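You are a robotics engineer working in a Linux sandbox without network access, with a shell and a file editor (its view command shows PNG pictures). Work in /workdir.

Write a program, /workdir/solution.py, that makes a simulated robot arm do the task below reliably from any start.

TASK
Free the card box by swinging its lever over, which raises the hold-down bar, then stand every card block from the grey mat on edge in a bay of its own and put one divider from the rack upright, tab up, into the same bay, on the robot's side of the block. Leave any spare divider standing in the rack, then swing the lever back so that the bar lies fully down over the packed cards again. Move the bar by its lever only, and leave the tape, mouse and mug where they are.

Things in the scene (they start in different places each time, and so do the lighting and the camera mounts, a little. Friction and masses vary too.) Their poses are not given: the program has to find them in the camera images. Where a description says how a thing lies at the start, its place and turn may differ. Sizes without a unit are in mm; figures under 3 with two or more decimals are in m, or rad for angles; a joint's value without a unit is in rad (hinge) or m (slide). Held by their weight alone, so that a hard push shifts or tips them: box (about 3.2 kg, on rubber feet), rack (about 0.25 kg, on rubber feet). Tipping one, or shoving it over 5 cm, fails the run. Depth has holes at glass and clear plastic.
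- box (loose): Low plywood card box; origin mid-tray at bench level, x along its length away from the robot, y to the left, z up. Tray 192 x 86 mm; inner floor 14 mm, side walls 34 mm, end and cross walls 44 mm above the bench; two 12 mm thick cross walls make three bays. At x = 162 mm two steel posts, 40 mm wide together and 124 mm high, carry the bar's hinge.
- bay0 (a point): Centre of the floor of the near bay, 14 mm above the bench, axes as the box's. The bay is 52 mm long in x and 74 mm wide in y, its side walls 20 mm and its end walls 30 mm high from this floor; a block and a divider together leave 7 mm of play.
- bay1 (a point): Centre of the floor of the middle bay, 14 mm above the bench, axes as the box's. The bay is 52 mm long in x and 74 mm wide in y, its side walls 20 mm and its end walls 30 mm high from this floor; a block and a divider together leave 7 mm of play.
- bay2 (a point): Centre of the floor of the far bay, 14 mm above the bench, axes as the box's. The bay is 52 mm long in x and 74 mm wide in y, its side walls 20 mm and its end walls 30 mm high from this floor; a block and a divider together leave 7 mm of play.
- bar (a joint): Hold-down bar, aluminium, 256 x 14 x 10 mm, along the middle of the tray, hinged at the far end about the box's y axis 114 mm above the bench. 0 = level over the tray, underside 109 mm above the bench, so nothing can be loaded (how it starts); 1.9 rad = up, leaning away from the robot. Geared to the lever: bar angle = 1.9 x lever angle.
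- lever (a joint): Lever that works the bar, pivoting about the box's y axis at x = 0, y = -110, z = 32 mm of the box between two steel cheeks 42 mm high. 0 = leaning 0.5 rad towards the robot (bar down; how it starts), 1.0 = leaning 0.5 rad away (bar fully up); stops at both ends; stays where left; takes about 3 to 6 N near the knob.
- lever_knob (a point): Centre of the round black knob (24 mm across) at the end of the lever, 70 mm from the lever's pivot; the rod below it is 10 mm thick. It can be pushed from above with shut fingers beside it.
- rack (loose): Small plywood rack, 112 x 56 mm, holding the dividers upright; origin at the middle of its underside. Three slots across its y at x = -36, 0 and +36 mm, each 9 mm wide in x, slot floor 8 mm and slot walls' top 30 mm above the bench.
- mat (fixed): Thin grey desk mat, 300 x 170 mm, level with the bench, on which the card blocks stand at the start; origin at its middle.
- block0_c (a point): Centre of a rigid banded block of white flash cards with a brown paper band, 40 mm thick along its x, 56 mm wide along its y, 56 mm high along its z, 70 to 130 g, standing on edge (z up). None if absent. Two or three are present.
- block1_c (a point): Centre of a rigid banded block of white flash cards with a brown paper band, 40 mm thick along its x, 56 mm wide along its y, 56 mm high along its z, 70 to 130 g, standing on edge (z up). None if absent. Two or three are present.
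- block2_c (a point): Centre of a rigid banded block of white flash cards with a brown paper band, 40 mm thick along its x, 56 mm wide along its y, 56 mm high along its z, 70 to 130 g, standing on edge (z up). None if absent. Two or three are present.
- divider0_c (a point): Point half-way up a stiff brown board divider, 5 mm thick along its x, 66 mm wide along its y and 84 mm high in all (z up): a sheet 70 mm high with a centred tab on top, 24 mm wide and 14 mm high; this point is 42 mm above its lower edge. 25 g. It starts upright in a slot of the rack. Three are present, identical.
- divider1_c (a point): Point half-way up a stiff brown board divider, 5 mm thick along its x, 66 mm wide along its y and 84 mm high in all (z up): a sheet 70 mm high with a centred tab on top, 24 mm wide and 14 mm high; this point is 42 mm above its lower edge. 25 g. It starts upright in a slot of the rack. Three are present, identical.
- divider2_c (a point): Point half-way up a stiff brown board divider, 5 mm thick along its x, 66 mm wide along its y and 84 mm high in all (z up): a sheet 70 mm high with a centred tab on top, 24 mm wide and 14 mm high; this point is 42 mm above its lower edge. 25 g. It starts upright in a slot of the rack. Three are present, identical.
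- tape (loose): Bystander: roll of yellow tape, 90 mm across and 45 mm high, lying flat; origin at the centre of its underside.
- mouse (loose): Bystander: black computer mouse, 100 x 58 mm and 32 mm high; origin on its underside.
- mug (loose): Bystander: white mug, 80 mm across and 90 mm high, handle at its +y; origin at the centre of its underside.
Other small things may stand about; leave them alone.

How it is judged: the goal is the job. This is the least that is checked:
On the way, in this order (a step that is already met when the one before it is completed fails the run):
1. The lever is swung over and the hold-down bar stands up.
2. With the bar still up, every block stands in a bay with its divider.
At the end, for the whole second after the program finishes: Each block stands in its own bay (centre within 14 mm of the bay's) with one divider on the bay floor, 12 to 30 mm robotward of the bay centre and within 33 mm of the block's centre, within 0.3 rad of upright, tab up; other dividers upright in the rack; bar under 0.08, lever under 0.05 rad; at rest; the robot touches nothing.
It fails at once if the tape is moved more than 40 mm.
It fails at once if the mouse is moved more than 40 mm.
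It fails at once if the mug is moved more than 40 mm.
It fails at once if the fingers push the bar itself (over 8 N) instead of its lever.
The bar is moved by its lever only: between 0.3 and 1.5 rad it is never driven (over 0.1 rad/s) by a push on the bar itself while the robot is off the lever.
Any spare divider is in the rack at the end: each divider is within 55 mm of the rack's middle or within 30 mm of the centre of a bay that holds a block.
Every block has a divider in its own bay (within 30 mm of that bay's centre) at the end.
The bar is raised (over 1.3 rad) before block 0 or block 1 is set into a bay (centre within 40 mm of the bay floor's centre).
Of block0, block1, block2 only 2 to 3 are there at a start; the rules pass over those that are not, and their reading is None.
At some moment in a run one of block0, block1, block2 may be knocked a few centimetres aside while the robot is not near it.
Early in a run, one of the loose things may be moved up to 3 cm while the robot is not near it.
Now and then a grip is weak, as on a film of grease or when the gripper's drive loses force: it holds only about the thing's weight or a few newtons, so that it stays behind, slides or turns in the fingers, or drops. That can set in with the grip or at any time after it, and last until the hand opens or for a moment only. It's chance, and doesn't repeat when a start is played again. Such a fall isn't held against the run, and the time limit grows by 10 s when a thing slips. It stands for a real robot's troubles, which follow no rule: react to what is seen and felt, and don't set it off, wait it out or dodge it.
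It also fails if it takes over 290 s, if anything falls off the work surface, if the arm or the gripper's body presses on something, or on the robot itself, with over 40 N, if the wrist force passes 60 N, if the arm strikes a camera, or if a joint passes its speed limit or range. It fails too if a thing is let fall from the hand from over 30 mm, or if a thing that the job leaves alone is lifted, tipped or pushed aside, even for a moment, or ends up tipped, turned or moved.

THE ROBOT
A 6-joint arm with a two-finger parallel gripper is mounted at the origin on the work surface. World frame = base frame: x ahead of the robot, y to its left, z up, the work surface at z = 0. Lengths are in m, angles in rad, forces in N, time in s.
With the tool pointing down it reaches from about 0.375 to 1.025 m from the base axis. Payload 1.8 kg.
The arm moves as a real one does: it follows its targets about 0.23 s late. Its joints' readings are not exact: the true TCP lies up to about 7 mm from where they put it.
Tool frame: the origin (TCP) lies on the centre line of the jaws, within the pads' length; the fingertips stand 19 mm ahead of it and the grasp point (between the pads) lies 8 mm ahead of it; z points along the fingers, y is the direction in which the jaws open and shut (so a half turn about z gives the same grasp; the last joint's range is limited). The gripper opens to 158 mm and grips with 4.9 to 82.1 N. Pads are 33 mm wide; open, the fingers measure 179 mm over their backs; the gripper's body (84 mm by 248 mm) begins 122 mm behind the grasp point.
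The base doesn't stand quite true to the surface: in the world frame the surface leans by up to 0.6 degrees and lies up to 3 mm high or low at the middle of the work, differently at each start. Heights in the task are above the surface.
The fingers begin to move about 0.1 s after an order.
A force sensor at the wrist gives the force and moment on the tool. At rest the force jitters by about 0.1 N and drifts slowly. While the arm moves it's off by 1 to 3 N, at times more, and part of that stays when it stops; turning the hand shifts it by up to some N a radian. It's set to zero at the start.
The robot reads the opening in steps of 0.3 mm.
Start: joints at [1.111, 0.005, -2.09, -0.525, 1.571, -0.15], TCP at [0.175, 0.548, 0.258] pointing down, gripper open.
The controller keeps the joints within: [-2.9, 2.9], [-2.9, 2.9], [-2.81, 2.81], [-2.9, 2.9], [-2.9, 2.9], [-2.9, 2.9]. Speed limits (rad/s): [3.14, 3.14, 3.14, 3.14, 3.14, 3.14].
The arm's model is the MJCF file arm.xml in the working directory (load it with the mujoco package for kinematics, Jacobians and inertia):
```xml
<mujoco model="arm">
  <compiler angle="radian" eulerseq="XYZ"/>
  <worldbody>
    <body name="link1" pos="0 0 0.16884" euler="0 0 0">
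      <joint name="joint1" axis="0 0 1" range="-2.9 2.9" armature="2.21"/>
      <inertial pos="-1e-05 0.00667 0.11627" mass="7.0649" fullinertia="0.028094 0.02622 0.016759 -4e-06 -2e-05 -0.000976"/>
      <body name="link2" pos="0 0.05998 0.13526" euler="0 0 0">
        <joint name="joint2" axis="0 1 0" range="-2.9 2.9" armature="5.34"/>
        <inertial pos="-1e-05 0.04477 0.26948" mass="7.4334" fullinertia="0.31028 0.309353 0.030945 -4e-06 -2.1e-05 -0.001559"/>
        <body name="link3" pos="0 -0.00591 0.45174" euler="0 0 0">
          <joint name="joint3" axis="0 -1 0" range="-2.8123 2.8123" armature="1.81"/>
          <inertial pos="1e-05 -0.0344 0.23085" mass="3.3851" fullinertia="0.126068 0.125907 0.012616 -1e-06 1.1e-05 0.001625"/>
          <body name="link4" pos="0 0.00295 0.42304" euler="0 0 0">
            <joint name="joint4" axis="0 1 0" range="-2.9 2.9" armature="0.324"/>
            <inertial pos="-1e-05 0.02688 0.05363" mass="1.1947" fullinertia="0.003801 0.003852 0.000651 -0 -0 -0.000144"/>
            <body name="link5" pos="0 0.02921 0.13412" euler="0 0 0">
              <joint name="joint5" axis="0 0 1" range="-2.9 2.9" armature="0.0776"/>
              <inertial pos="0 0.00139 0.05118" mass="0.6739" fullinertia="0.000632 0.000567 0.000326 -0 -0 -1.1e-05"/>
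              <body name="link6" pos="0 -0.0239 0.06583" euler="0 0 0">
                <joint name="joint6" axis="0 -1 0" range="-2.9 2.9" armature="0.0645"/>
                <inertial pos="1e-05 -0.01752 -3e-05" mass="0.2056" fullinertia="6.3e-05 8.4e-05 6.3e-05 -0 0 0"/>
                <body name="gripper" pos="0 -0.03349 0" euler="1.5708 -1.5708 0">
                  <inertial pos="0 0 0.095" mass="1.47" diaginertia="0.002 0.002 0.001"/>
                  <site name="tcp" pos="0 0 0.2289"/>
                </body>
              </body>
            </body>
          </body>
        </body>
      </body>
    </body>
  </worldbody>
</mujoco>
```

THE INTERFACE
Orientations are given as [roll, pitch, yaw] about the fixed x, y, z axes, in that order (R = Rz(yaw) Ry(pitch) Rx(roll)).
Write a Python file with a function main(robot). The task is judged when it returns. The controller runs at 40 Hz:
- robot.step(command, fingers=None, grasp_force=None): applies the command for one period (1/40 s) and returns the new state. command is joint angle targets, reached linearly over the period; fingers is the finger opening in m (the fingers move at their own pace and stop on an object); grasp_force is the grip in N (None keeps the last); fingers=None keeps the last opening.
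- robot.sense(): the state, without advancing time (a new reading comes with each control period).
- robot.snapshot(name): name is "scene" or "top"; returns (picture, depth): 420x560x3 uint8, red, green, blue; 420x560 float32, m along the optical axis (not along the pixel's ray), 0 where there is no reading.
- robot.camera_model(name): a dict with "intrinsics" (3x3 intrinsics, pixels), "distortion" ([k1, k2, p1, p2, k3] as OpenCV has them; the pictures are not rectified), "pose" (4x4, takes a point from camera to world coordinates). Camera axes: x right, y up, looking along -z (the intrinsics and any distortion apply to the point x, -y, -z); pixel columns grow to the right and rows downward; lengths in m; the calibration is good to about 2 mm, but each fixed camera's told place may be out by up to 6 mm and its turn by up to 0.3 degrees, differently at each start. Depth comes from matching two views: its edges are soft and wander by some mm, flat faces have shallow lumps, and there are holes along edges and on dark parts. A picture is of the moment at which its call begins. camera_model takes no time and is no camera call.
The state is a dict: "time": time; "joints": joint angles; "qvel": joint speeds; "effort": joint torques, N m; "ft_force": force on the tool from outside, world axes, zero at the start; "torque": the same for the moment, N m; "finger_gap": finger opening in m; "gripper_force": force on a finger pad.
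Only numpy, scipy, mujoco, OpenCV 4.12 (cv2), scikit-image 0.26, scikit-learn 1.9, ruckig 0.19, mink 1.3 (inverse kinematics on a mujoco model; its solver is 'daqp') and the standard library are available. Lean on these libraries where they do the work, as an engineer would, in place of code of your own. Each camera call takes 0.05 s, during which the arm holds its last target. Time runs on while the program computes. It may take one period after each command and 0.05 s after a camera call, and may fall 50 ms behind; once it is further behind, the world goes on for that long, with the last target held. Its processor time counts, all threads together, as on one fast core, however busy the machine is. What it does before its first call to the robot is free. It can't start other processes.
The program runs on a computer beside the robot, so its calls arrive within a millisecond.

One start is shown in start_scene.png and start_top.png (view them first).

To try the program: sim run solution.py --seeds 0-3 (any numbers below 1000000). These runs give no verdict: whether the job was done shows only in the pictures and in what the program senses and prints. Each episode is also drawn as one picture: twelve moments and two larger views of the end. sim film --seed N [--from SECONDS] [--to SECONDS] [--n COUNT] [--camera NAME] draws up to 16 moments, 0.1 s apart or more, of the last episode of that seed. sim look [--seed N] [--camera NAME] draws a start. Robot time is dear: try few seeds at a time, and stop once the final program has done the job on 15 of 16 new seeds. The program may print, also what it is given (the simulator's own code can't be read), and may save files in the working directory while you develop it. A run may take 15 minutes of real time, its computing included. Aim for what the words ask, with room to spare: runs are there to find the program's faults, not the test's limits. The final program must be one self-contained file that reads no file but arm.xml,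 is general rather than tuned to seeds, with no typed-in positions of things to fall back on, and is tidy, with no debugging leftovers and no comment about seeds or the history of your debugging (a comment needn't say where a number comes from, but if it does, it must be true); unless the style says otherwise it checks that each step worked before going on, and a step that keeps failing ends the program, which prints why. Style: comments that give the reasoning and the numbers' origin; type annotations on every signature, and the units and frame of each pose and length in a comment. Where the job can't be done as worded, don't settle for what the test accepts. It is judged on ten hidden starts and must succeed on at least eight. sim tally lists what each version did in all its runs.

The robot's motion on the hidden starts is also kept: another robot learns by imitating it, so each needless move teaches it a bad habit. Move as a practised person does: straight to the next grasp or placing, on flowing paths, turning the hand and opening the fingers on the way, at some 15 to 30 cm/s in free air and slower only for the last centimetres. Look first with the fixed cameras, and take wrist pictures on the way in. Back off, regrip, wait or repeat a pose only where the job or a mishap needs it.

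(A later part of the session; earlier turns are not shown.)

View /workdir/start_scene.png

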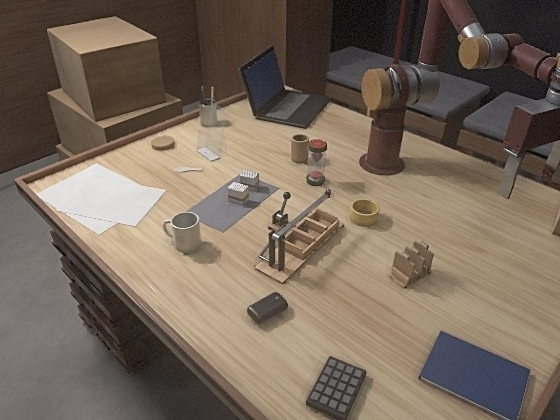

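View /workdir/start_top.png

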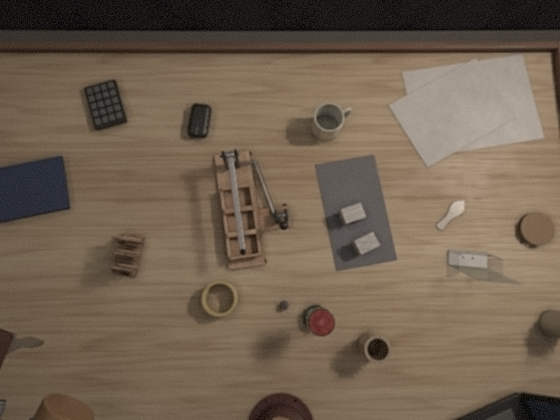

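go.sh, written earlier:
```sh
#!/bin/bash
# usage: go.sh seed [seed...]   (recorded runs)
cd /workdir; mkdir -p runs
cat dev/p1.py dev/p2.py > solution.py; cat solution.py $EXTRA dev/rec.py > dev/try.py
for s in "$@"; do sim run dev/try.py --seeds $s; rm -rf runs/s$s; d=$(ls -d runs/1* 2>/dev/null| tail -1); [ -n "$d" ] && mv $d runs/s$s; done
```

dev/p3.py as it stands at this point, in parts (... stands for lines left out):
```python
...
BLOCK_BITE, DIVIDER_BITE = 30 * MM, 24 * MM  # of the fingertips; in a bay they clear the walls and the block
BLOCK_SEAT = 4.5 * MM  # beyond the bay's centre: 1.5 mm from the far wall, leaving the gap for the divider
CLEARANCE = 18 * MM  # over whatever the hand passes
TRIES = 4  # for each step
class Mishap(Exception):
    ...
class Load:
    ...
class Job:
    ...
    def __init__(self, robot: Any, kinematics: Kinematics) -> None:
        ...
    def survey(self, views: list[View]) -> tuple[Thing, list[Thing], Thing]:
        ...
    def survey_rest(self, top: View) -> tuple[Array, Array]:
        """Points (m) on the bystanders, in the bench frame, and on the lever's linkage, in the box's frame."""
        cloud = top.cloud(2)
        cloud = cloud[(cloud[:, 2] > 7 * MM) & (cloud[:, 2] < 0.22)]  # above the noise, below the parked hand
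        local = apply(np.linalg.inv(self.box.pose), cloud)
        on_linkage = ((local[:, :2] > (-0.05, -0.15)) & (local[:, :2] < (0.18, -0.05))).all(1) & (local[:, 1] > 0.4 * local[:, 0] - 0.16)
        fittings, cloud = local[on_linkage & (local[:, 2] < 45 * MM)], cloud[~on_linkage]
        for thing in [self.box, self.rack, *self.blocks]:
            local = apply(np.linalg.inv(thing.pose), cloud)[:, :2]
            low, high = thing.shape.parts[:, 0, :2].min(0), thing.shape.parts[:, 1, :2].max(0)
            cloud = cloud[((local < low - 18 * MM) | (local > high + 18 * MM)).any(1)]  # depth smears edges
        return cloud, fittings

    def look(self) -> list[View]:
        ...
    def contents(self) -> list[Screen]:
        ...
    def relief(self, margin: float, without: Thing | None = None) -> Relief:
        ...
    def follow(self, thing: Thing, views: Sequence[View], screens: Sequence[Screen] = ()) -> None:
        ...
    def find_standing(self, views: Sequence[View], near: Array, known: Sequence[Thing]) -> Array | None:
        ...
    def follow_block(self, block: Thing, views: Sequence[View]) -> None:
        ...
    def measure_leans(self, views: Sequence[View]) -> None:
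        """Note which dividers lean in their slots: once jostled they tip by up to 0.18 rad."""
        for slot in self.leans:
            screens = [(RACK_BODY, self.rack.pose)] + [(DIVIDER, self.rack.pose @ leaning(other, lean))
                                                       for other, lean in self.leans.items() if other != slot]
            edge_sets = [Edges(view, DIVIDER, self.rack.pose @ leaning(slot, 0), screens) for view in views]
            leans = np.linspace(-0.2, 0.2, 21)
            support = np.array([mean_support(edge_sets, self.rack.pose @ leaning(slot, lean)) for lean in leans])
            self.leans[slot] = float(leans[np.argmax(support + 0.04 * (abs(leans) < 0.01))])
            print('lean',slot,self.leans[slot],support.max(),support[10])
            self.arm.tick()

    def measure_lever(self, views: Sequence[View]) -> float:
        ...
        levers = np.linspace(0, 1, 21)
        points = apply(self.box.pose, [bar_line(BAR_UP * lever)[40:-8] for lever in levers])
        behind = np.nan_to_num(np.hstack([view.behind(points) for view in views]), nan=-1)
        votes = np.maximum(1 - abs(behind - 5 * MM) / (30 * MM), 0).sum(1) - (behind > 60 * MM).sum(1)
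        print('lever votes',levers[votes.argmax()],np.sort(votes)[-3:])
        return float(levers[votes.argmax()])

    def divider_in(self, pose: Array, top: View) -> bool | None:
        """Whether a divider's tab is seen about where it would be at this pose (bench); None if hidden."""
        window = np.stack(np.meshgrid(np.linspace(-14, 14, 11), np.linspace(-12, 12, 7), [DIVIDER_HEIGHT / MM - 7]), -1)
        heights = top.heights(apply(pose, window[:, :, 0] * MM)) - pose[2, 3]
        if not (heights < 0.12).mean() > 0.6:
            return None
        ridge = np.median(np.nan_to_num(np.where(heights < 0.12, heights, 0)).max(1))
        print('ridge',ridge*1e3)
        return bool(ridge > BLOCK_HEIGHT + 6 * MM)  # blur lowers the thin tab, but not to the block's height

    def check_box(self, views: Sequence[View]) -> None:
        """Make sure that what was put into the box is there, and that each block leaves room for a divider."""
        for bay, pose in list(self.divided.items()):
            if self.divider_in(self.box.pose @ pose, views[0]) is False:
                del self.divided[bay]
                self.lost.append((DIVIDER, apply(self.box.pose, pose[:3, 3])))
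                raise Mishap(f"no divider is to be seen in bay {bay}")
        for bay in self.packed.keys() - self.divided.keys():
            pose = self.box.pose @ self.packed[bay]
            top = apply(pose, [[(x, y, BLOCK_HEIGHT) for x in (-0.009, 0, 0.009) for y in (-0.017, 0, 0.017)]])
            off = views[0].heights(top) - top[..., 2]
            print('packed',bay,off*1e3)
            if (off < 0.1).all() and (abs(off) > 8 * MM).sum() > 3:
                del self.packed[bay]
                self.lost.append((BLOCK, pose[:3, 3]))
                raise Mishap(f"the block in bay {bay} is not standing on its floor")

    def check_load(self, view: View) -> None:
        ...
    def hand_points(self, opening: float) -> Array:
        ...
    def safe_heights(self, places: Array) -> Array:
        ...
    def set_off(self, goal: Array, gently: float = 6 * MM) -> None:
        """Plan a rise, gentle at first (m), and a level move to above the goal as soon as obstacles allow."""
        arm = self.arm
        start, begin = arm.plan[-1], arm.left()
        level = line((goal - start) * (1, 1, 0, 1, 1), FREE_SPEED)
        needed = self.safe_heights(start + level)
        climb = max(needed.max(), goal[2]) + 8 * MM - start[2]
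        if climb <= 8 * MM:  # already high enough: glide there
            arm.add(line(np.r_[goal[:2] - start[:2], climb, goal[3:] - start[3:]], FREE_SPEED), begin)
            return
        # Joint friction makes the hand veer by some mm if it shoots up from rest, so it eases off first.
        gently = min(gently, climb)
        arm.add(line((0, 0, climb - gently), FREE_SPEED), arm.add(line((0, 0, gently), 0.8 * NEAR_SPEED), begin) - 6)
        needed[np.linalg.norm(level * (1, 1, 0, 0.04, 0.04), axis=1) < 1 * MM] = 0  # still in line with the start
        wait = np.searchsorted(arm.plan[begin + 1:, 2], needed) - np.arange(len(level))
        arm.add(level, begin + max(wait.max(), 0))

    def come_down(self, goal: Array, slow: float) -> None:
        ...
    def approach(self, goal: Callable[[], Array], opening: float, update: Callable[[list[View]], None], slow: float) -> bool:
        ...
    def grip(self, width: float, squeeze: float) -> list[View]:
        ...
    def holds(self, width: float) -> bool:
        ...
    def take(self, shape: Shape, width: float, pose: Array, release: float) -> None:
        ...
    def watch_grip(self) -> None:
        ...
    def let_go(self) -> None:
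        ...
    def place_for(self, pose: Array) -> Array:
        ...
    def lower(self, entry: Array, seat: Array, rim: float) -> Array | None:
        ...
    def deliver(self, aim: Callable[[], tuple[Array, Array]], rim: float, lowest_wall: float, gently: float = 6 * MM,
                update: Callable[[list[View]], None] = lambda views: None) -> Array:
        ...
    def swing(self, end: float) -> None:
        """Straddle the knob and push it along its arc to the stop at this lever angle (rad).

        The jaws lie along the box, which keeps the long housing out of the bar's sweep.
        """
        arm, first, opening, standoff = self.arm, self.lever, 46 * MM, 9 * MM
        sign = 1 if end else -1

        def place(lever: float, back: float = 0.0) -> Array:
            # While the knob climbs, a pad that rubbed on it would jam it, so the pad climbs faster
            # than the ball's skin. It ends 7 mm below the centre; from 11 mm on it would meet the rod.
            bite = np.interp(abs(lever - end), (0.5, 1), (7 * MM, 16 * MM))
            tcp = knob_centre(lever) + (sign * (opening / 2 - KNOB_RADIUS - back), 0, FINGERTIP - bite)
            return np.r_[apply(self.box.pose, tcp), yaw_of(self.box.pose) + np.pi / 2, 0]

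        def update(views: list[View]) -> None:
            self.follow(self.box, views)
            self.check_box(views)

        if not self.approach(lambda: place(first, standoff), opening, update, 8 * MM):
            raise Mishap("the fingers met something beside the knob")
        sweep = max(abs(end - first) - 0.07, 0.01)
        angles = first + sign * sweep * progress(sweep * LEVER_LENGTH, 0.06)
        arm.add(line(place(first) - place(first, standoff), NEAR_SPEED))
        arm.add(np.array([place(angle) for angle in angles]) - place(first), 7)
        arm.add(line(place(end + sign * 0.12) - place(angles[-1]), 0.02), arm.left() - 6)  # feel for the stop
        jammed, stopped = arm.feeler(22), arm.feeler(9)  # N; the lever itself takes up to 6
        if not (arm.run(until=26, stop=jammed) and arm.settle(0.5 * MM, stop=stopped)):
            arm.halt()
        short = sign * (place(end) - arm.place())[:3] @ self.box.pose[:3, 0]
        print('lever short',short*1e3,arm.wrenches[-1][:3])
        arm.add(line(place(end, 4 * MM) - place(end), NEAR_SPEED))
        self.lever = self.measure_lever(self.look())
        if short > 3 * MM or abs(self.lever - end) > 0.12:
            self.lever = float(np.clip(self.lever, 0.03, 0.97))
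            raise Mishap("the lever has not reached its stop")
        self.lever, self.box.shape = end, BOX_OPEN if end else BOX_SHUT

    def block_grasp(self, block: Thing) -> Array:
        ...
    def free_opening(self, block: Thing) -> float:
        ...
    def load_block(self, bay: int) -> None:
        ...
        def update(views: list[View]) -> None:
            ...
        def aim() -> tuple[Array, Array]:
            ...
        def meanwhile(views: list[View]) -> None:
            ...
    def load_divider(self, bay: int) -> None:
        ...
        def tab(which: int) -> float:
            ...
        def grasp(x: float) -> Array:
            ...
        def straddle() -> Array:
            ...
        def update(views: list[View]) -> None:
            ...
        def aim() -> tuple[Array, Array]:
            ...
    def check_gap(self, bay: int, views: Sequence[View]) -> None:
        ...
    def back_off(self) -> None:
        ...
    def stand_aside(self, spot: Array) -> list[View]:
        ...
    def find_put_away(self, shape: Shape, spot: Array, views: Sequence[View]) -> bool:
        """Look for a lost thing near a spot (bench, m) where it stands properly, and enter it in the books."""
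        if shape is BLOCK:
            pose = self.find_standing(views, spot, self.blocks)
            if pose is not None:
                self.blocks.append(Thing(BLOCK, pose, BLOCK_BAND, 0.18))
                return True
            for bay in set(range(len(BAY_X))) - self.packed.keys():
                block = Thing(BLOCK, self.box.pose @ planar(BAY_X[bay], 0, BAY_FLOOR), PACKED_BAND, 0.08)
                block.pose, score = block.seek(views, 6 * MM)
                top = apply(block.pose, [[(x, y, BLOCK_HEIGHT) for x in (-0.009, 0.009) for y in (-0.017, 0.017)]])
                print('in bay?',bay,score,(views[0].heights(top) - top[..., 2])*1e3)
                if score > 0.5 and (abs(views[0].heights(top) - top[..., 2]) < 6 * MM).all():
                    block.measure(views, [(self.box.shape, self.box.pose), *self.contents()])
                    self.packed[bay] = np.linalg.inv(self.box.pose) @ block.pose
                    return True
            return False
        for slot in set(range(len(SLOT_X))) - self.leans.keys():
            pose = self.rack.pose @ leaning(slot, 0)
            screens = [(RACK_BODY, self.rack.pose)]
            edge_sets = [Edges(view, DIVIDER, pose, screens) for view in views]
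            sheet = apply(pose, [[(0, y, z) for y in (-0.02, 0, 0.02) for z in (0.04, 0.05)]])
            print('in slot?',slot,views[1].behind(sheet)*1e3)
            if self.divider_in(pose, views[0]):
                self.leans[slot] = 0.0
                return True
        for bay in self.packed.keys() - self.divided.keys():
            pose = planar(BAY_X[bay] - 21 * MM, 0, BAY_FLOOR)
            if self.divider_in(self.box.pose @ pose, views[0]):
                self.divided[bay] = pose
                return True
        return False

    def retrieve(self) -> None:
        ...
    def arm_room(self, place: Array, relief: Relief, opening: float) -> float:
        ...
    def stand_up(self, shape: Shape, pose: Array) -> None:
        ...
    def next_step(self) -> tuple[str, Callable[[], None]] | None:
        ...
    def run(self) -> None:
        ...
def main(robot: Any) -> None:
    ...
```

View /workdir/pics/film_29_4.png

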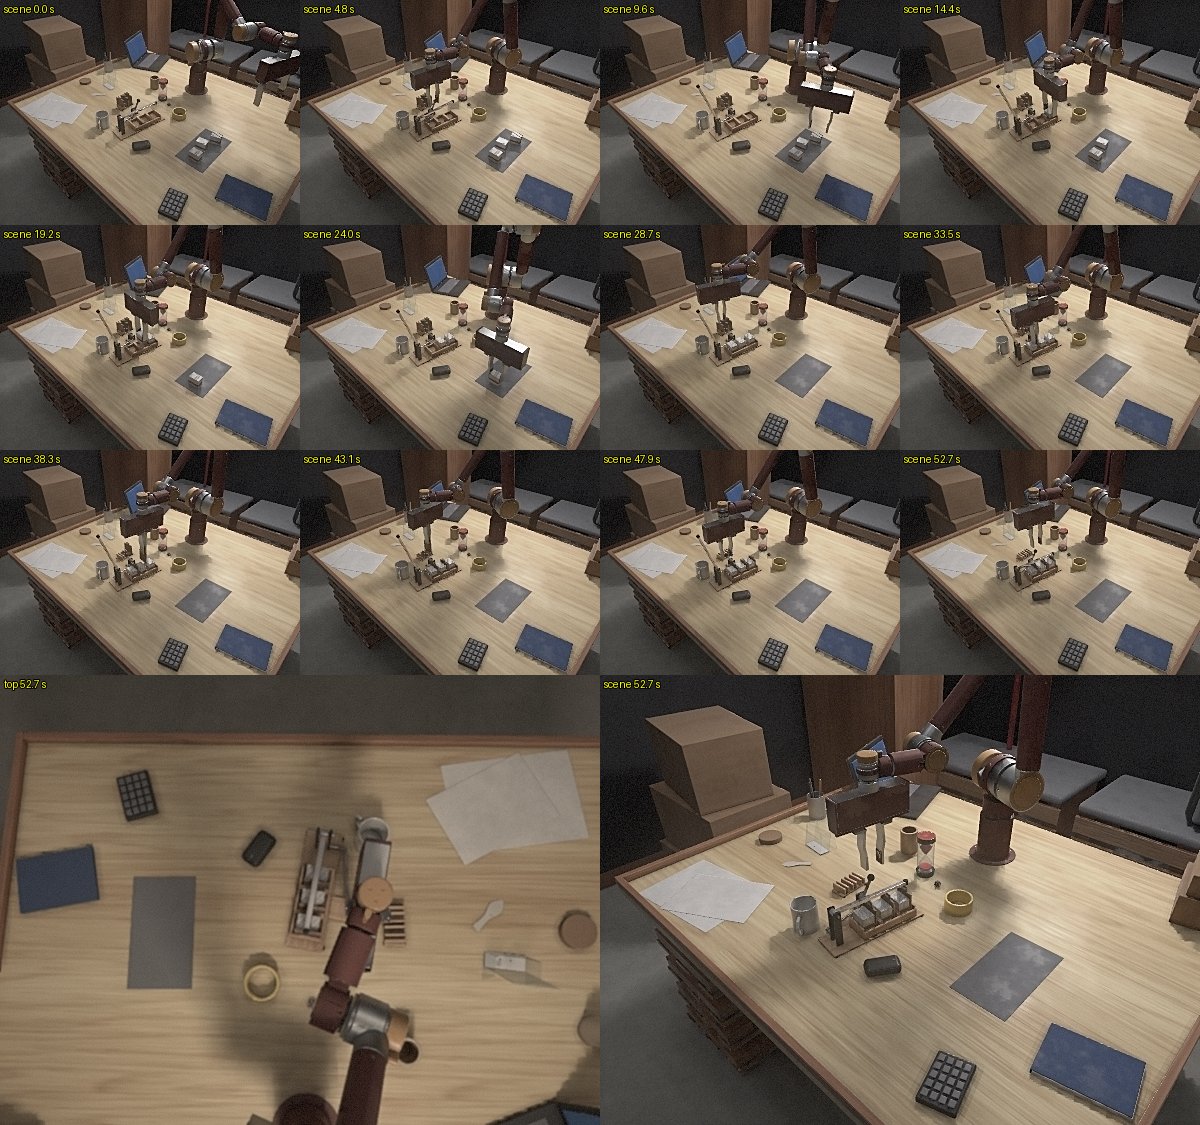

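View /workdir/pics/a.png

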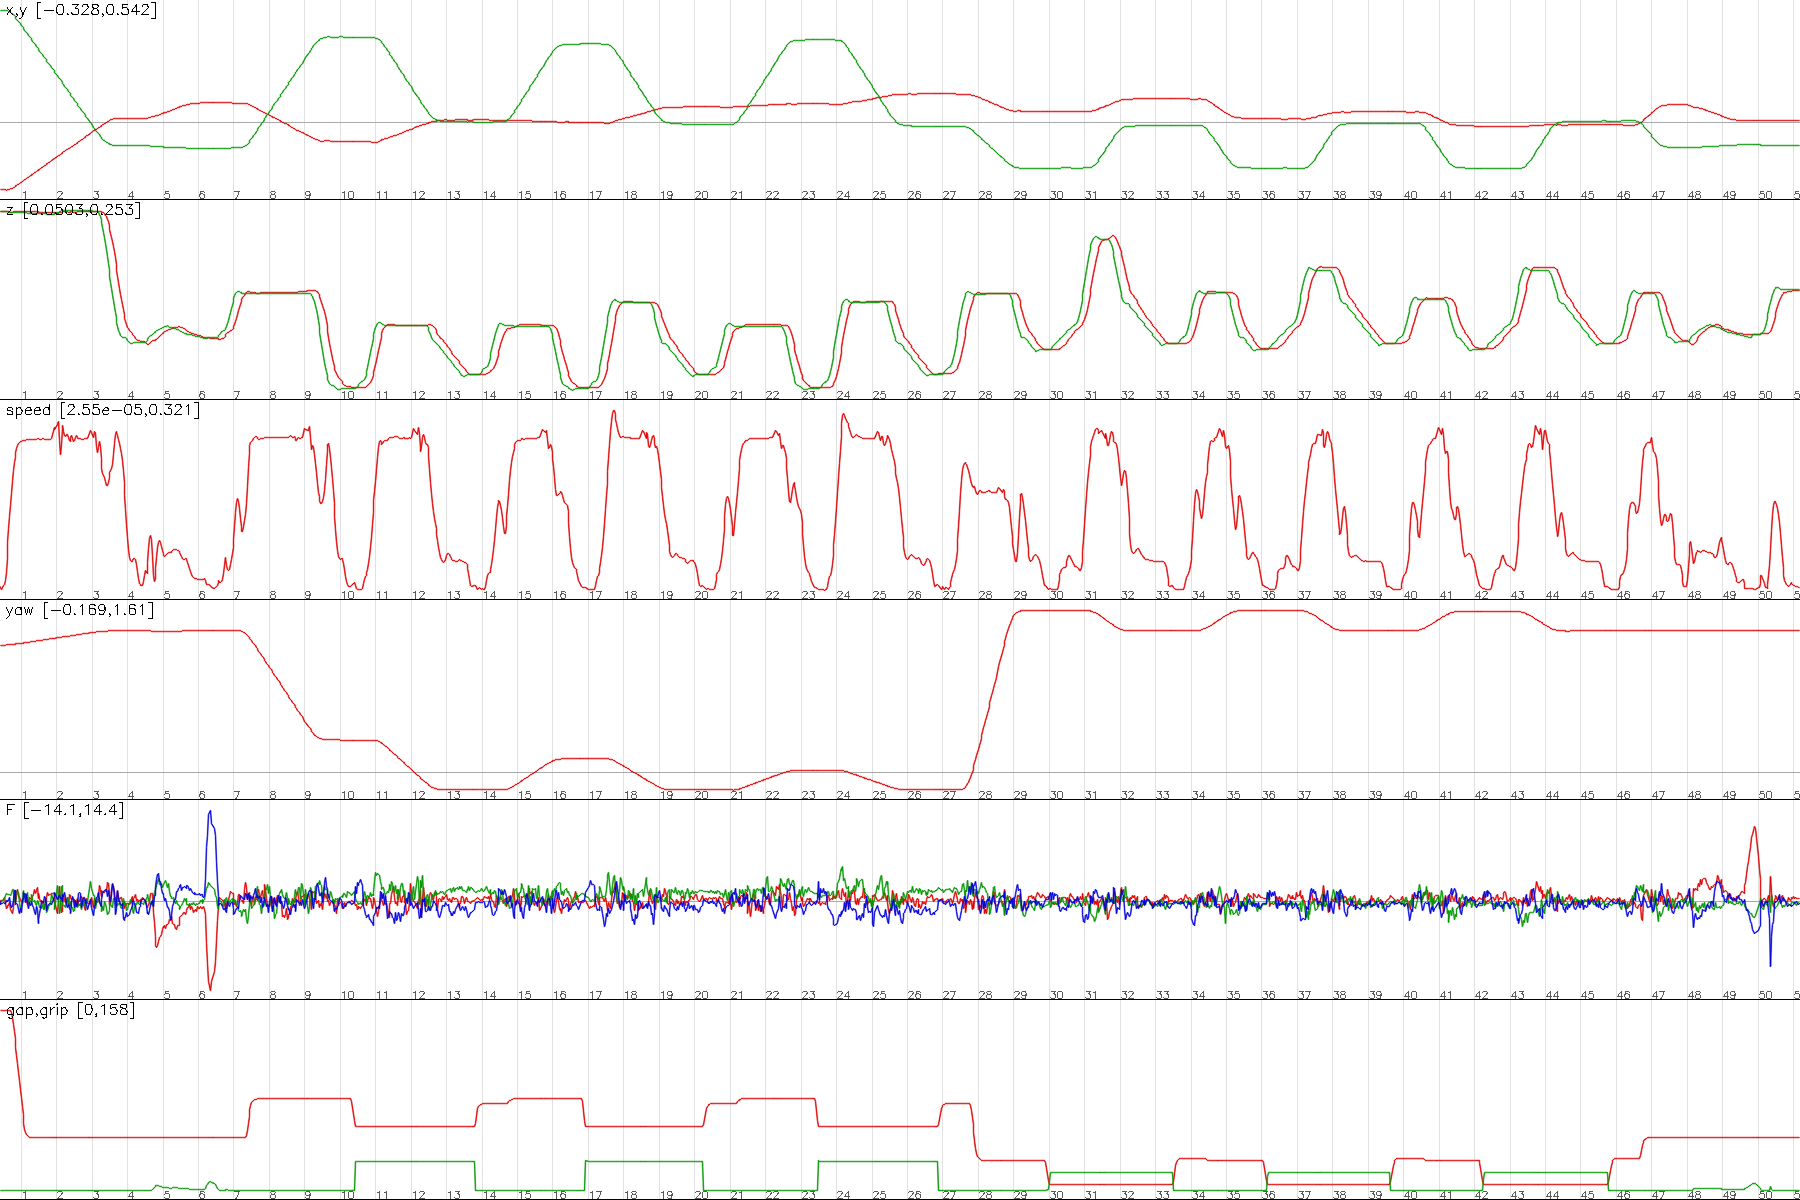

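```bash
cd /workdir; python - <<'E'
s=open('dev/p3.py').read()
s=s.replace("arm.add(line(place(end, 4 * MM) - place(end), NEAR_SPEED))","arm.add(line(place(end, standoff) - arm.plan[-1], NEAR_SPEED))  # so that the pad cannot drag it back up")
s=s.replace("climb = max(needed.max(), goal[2]) + 8 * MM - start[2]\n        if climb <= 8 * MM:","arch = 10 * MM if self.load else 22 * MM  # room to round the corners; less with a load, which could drop\n        climb = max(needed.max(), goal[2]) + arch - start[2]\n        if climb <= arch:")
s=s.replace("(cloud[:, 2] < 0.22)]  # above the noise, below the parked hand","(cloud[:, 2] < 0.22)]  # above the noise, below the arm\n        hand = self.calibration.tool(top.joints)[:2, 3]\n        cloud = cloud[np.linalg.norm(cloud[:, :2] - hand, axis=1) > 0.13]  # its edges smear down to the bench")
a=s.index("    def divider_in("); b=s.index("    def check_box")
s=s[:a]+'''    def divider_in(self, pose: Array, views: Sequence[View]) -> bool | None:
        """Whether a divider's tab is seen about where it would be at this pose (bench); None if hidden."""
        window = apply(pose, [[(x, y, DIVIDER_HEIGHT - 7 * MM) for x in np.linspace(-14, 14, 11) * MM]
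                              for y in np.linspace(-12, 12, 7) * MM])
        out=[]
        for view in views:
            heights = view.heights(window) - pose[2, 3]
            near = heights < DIVIDER_HEIGHT + 15 * MM  # not a hole, nor something in front
            out.append(np.median(np.where(near, heights, 0).max(1))*1e3 if near.mean() > 0.6 else np.nan)
        print('ridge',np.array(out))
        for view in views:
            heights = view.heights(window) - pose[2, 3]
            near = heights < DIVIDER_HEIGHT + 15 * MM  # not a hole, nor something in front
            if near.mean() > 0.6:  # blur lowers the thin tab, but not to a block's height
                return bool(np.median(np.where(near, heights, 0).max(1)) > BLOCK_HEIGHT + 7 * MM)
        return None

'''+s[b:]
s=s.replace("self.divider_in(self.box.pose @ pose, views[0])","self.divider_in(self.box.pose @ pose, views)").replace("self.divider_in(pose, views[0])","self.divider_in(pose, views)")
s=s.replace("            print('packed',bay,off*1e3)\n","            print('neg',end=' ') if 0 else self.divider_in(self.box.pose @ planar(BAY_X[bay]-.02,0,BAY_FLOOR),views) and print('FALSE POSITIVE')\n")
a=s.index("            screens = [(RACK_BODY, self.rack.pose)]\n            edge_sets"); b=s.index("            if self.divider_in(pose, views):")
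s=s[:a]+s[b:]
open('dev/p3.py','w').write(s)
E
cat > dev/x_drop.py <<'E'

_m2=main
def main(robot):
    plan=eval(open('/workdir/dev/drop.txt').read())  # {grip number: delay}
    class W:
        n=0;t0=None;last=None;gap=0
        def __getattr__(s,k): return getattr(robot,k)
        def step(s,q,fingers=None,grasp_force=None):
            st=robot.sense()
            if fingers==0 and s.last!=0: s.n+=1; s.t0=st['time']; s.k=0
            s.last=fingers
            if fingers==0 and s.n in plan and st['time']>s.t0+plan[s.n]:
                if s.k==0: s.gap=st['finger_gap']; print('INJECT')
                s.k+=1
                if s.k<6: fingers=s.gap+.002
            return robot.step(q,fingers=fingers,grasp_force=grasp_force)
    _m2(W())
E
echo "{1:1.4,5:1.9}" > dev/drop.txt; EXTRA=dev/x_drop.py dev/go.sh 5 | grep -v -E "lean|in hand| grip \["
```

```text
seed 5: ran (34.38 s, 0.88 s of it while the program computed)
  peaks (forces smoothed over 0.04 s; joint_speed as a share of its limit): {'wrist_N': 37.78, 'joint_speed': 0.37}
  printed:
      0.00 box 0.393 blocks [0.84 0.84 0.47]
      0.00 rack [(0.6, 0.33), (0.44, 0.04), (0.4, 0.31), (0.36, 0.26)]
      1.92 hand scene [-1.01  3.6  -4.29]
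      2.02 hand top [-3.76 -4.72 -3.58]
      6.00 lever short -2.231 [-8.52  0.55  8.87]
      6.22 lever votes 1.0 [-29.99 -27.98  51.84]
     10.47 INJECT
     10.75 While putting a block into bay 0: the load has slipped from the fingers.
     11.78 standing [(array([ 0.  , -0.01]), 0.6), (array([0.09, 0.03]), 0.4), (array([0.01, 0.03]), 0.35)]
     16.23 slid
     17.89 lowered [-0.37 -0.02  0.97] None
     19.99 While putting a block into bay 1: the fingers met something on the way down to the block.
     23.40 While putting a block into bay 1: the grip went weak, so the load was set back.
     24.73 standing [(array([0., 0.]), 0.66), (array([0.01, 0.05]), 0.46), (array([0.09, 0.04]), 0.3)]
     24.73 in bay? 1 -0.019 [[-56.99 -58.8  -51.72 -55.64]]
     24.73 in bay? 2 -0.001 [[-57.35 -55.99 -52.96 -46.62]]
     26.75 standing [(array([-0., -0.]), 0.79), (array([0.02, 0.06]), 0.34), (array([-0.01, -0.04]), 0.18)]
     29.30 While putting a block into bay 1: the fingers met something on the way down to the block.
     31.70 While putting a block into bay 1: the fingers met something on the way down to the block.
     33.00 Stopped: putting a block into bay 1 failed 4 times.
seed 5 drawn, picture: /workdir/pics/film_30_5.png
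1 run
```

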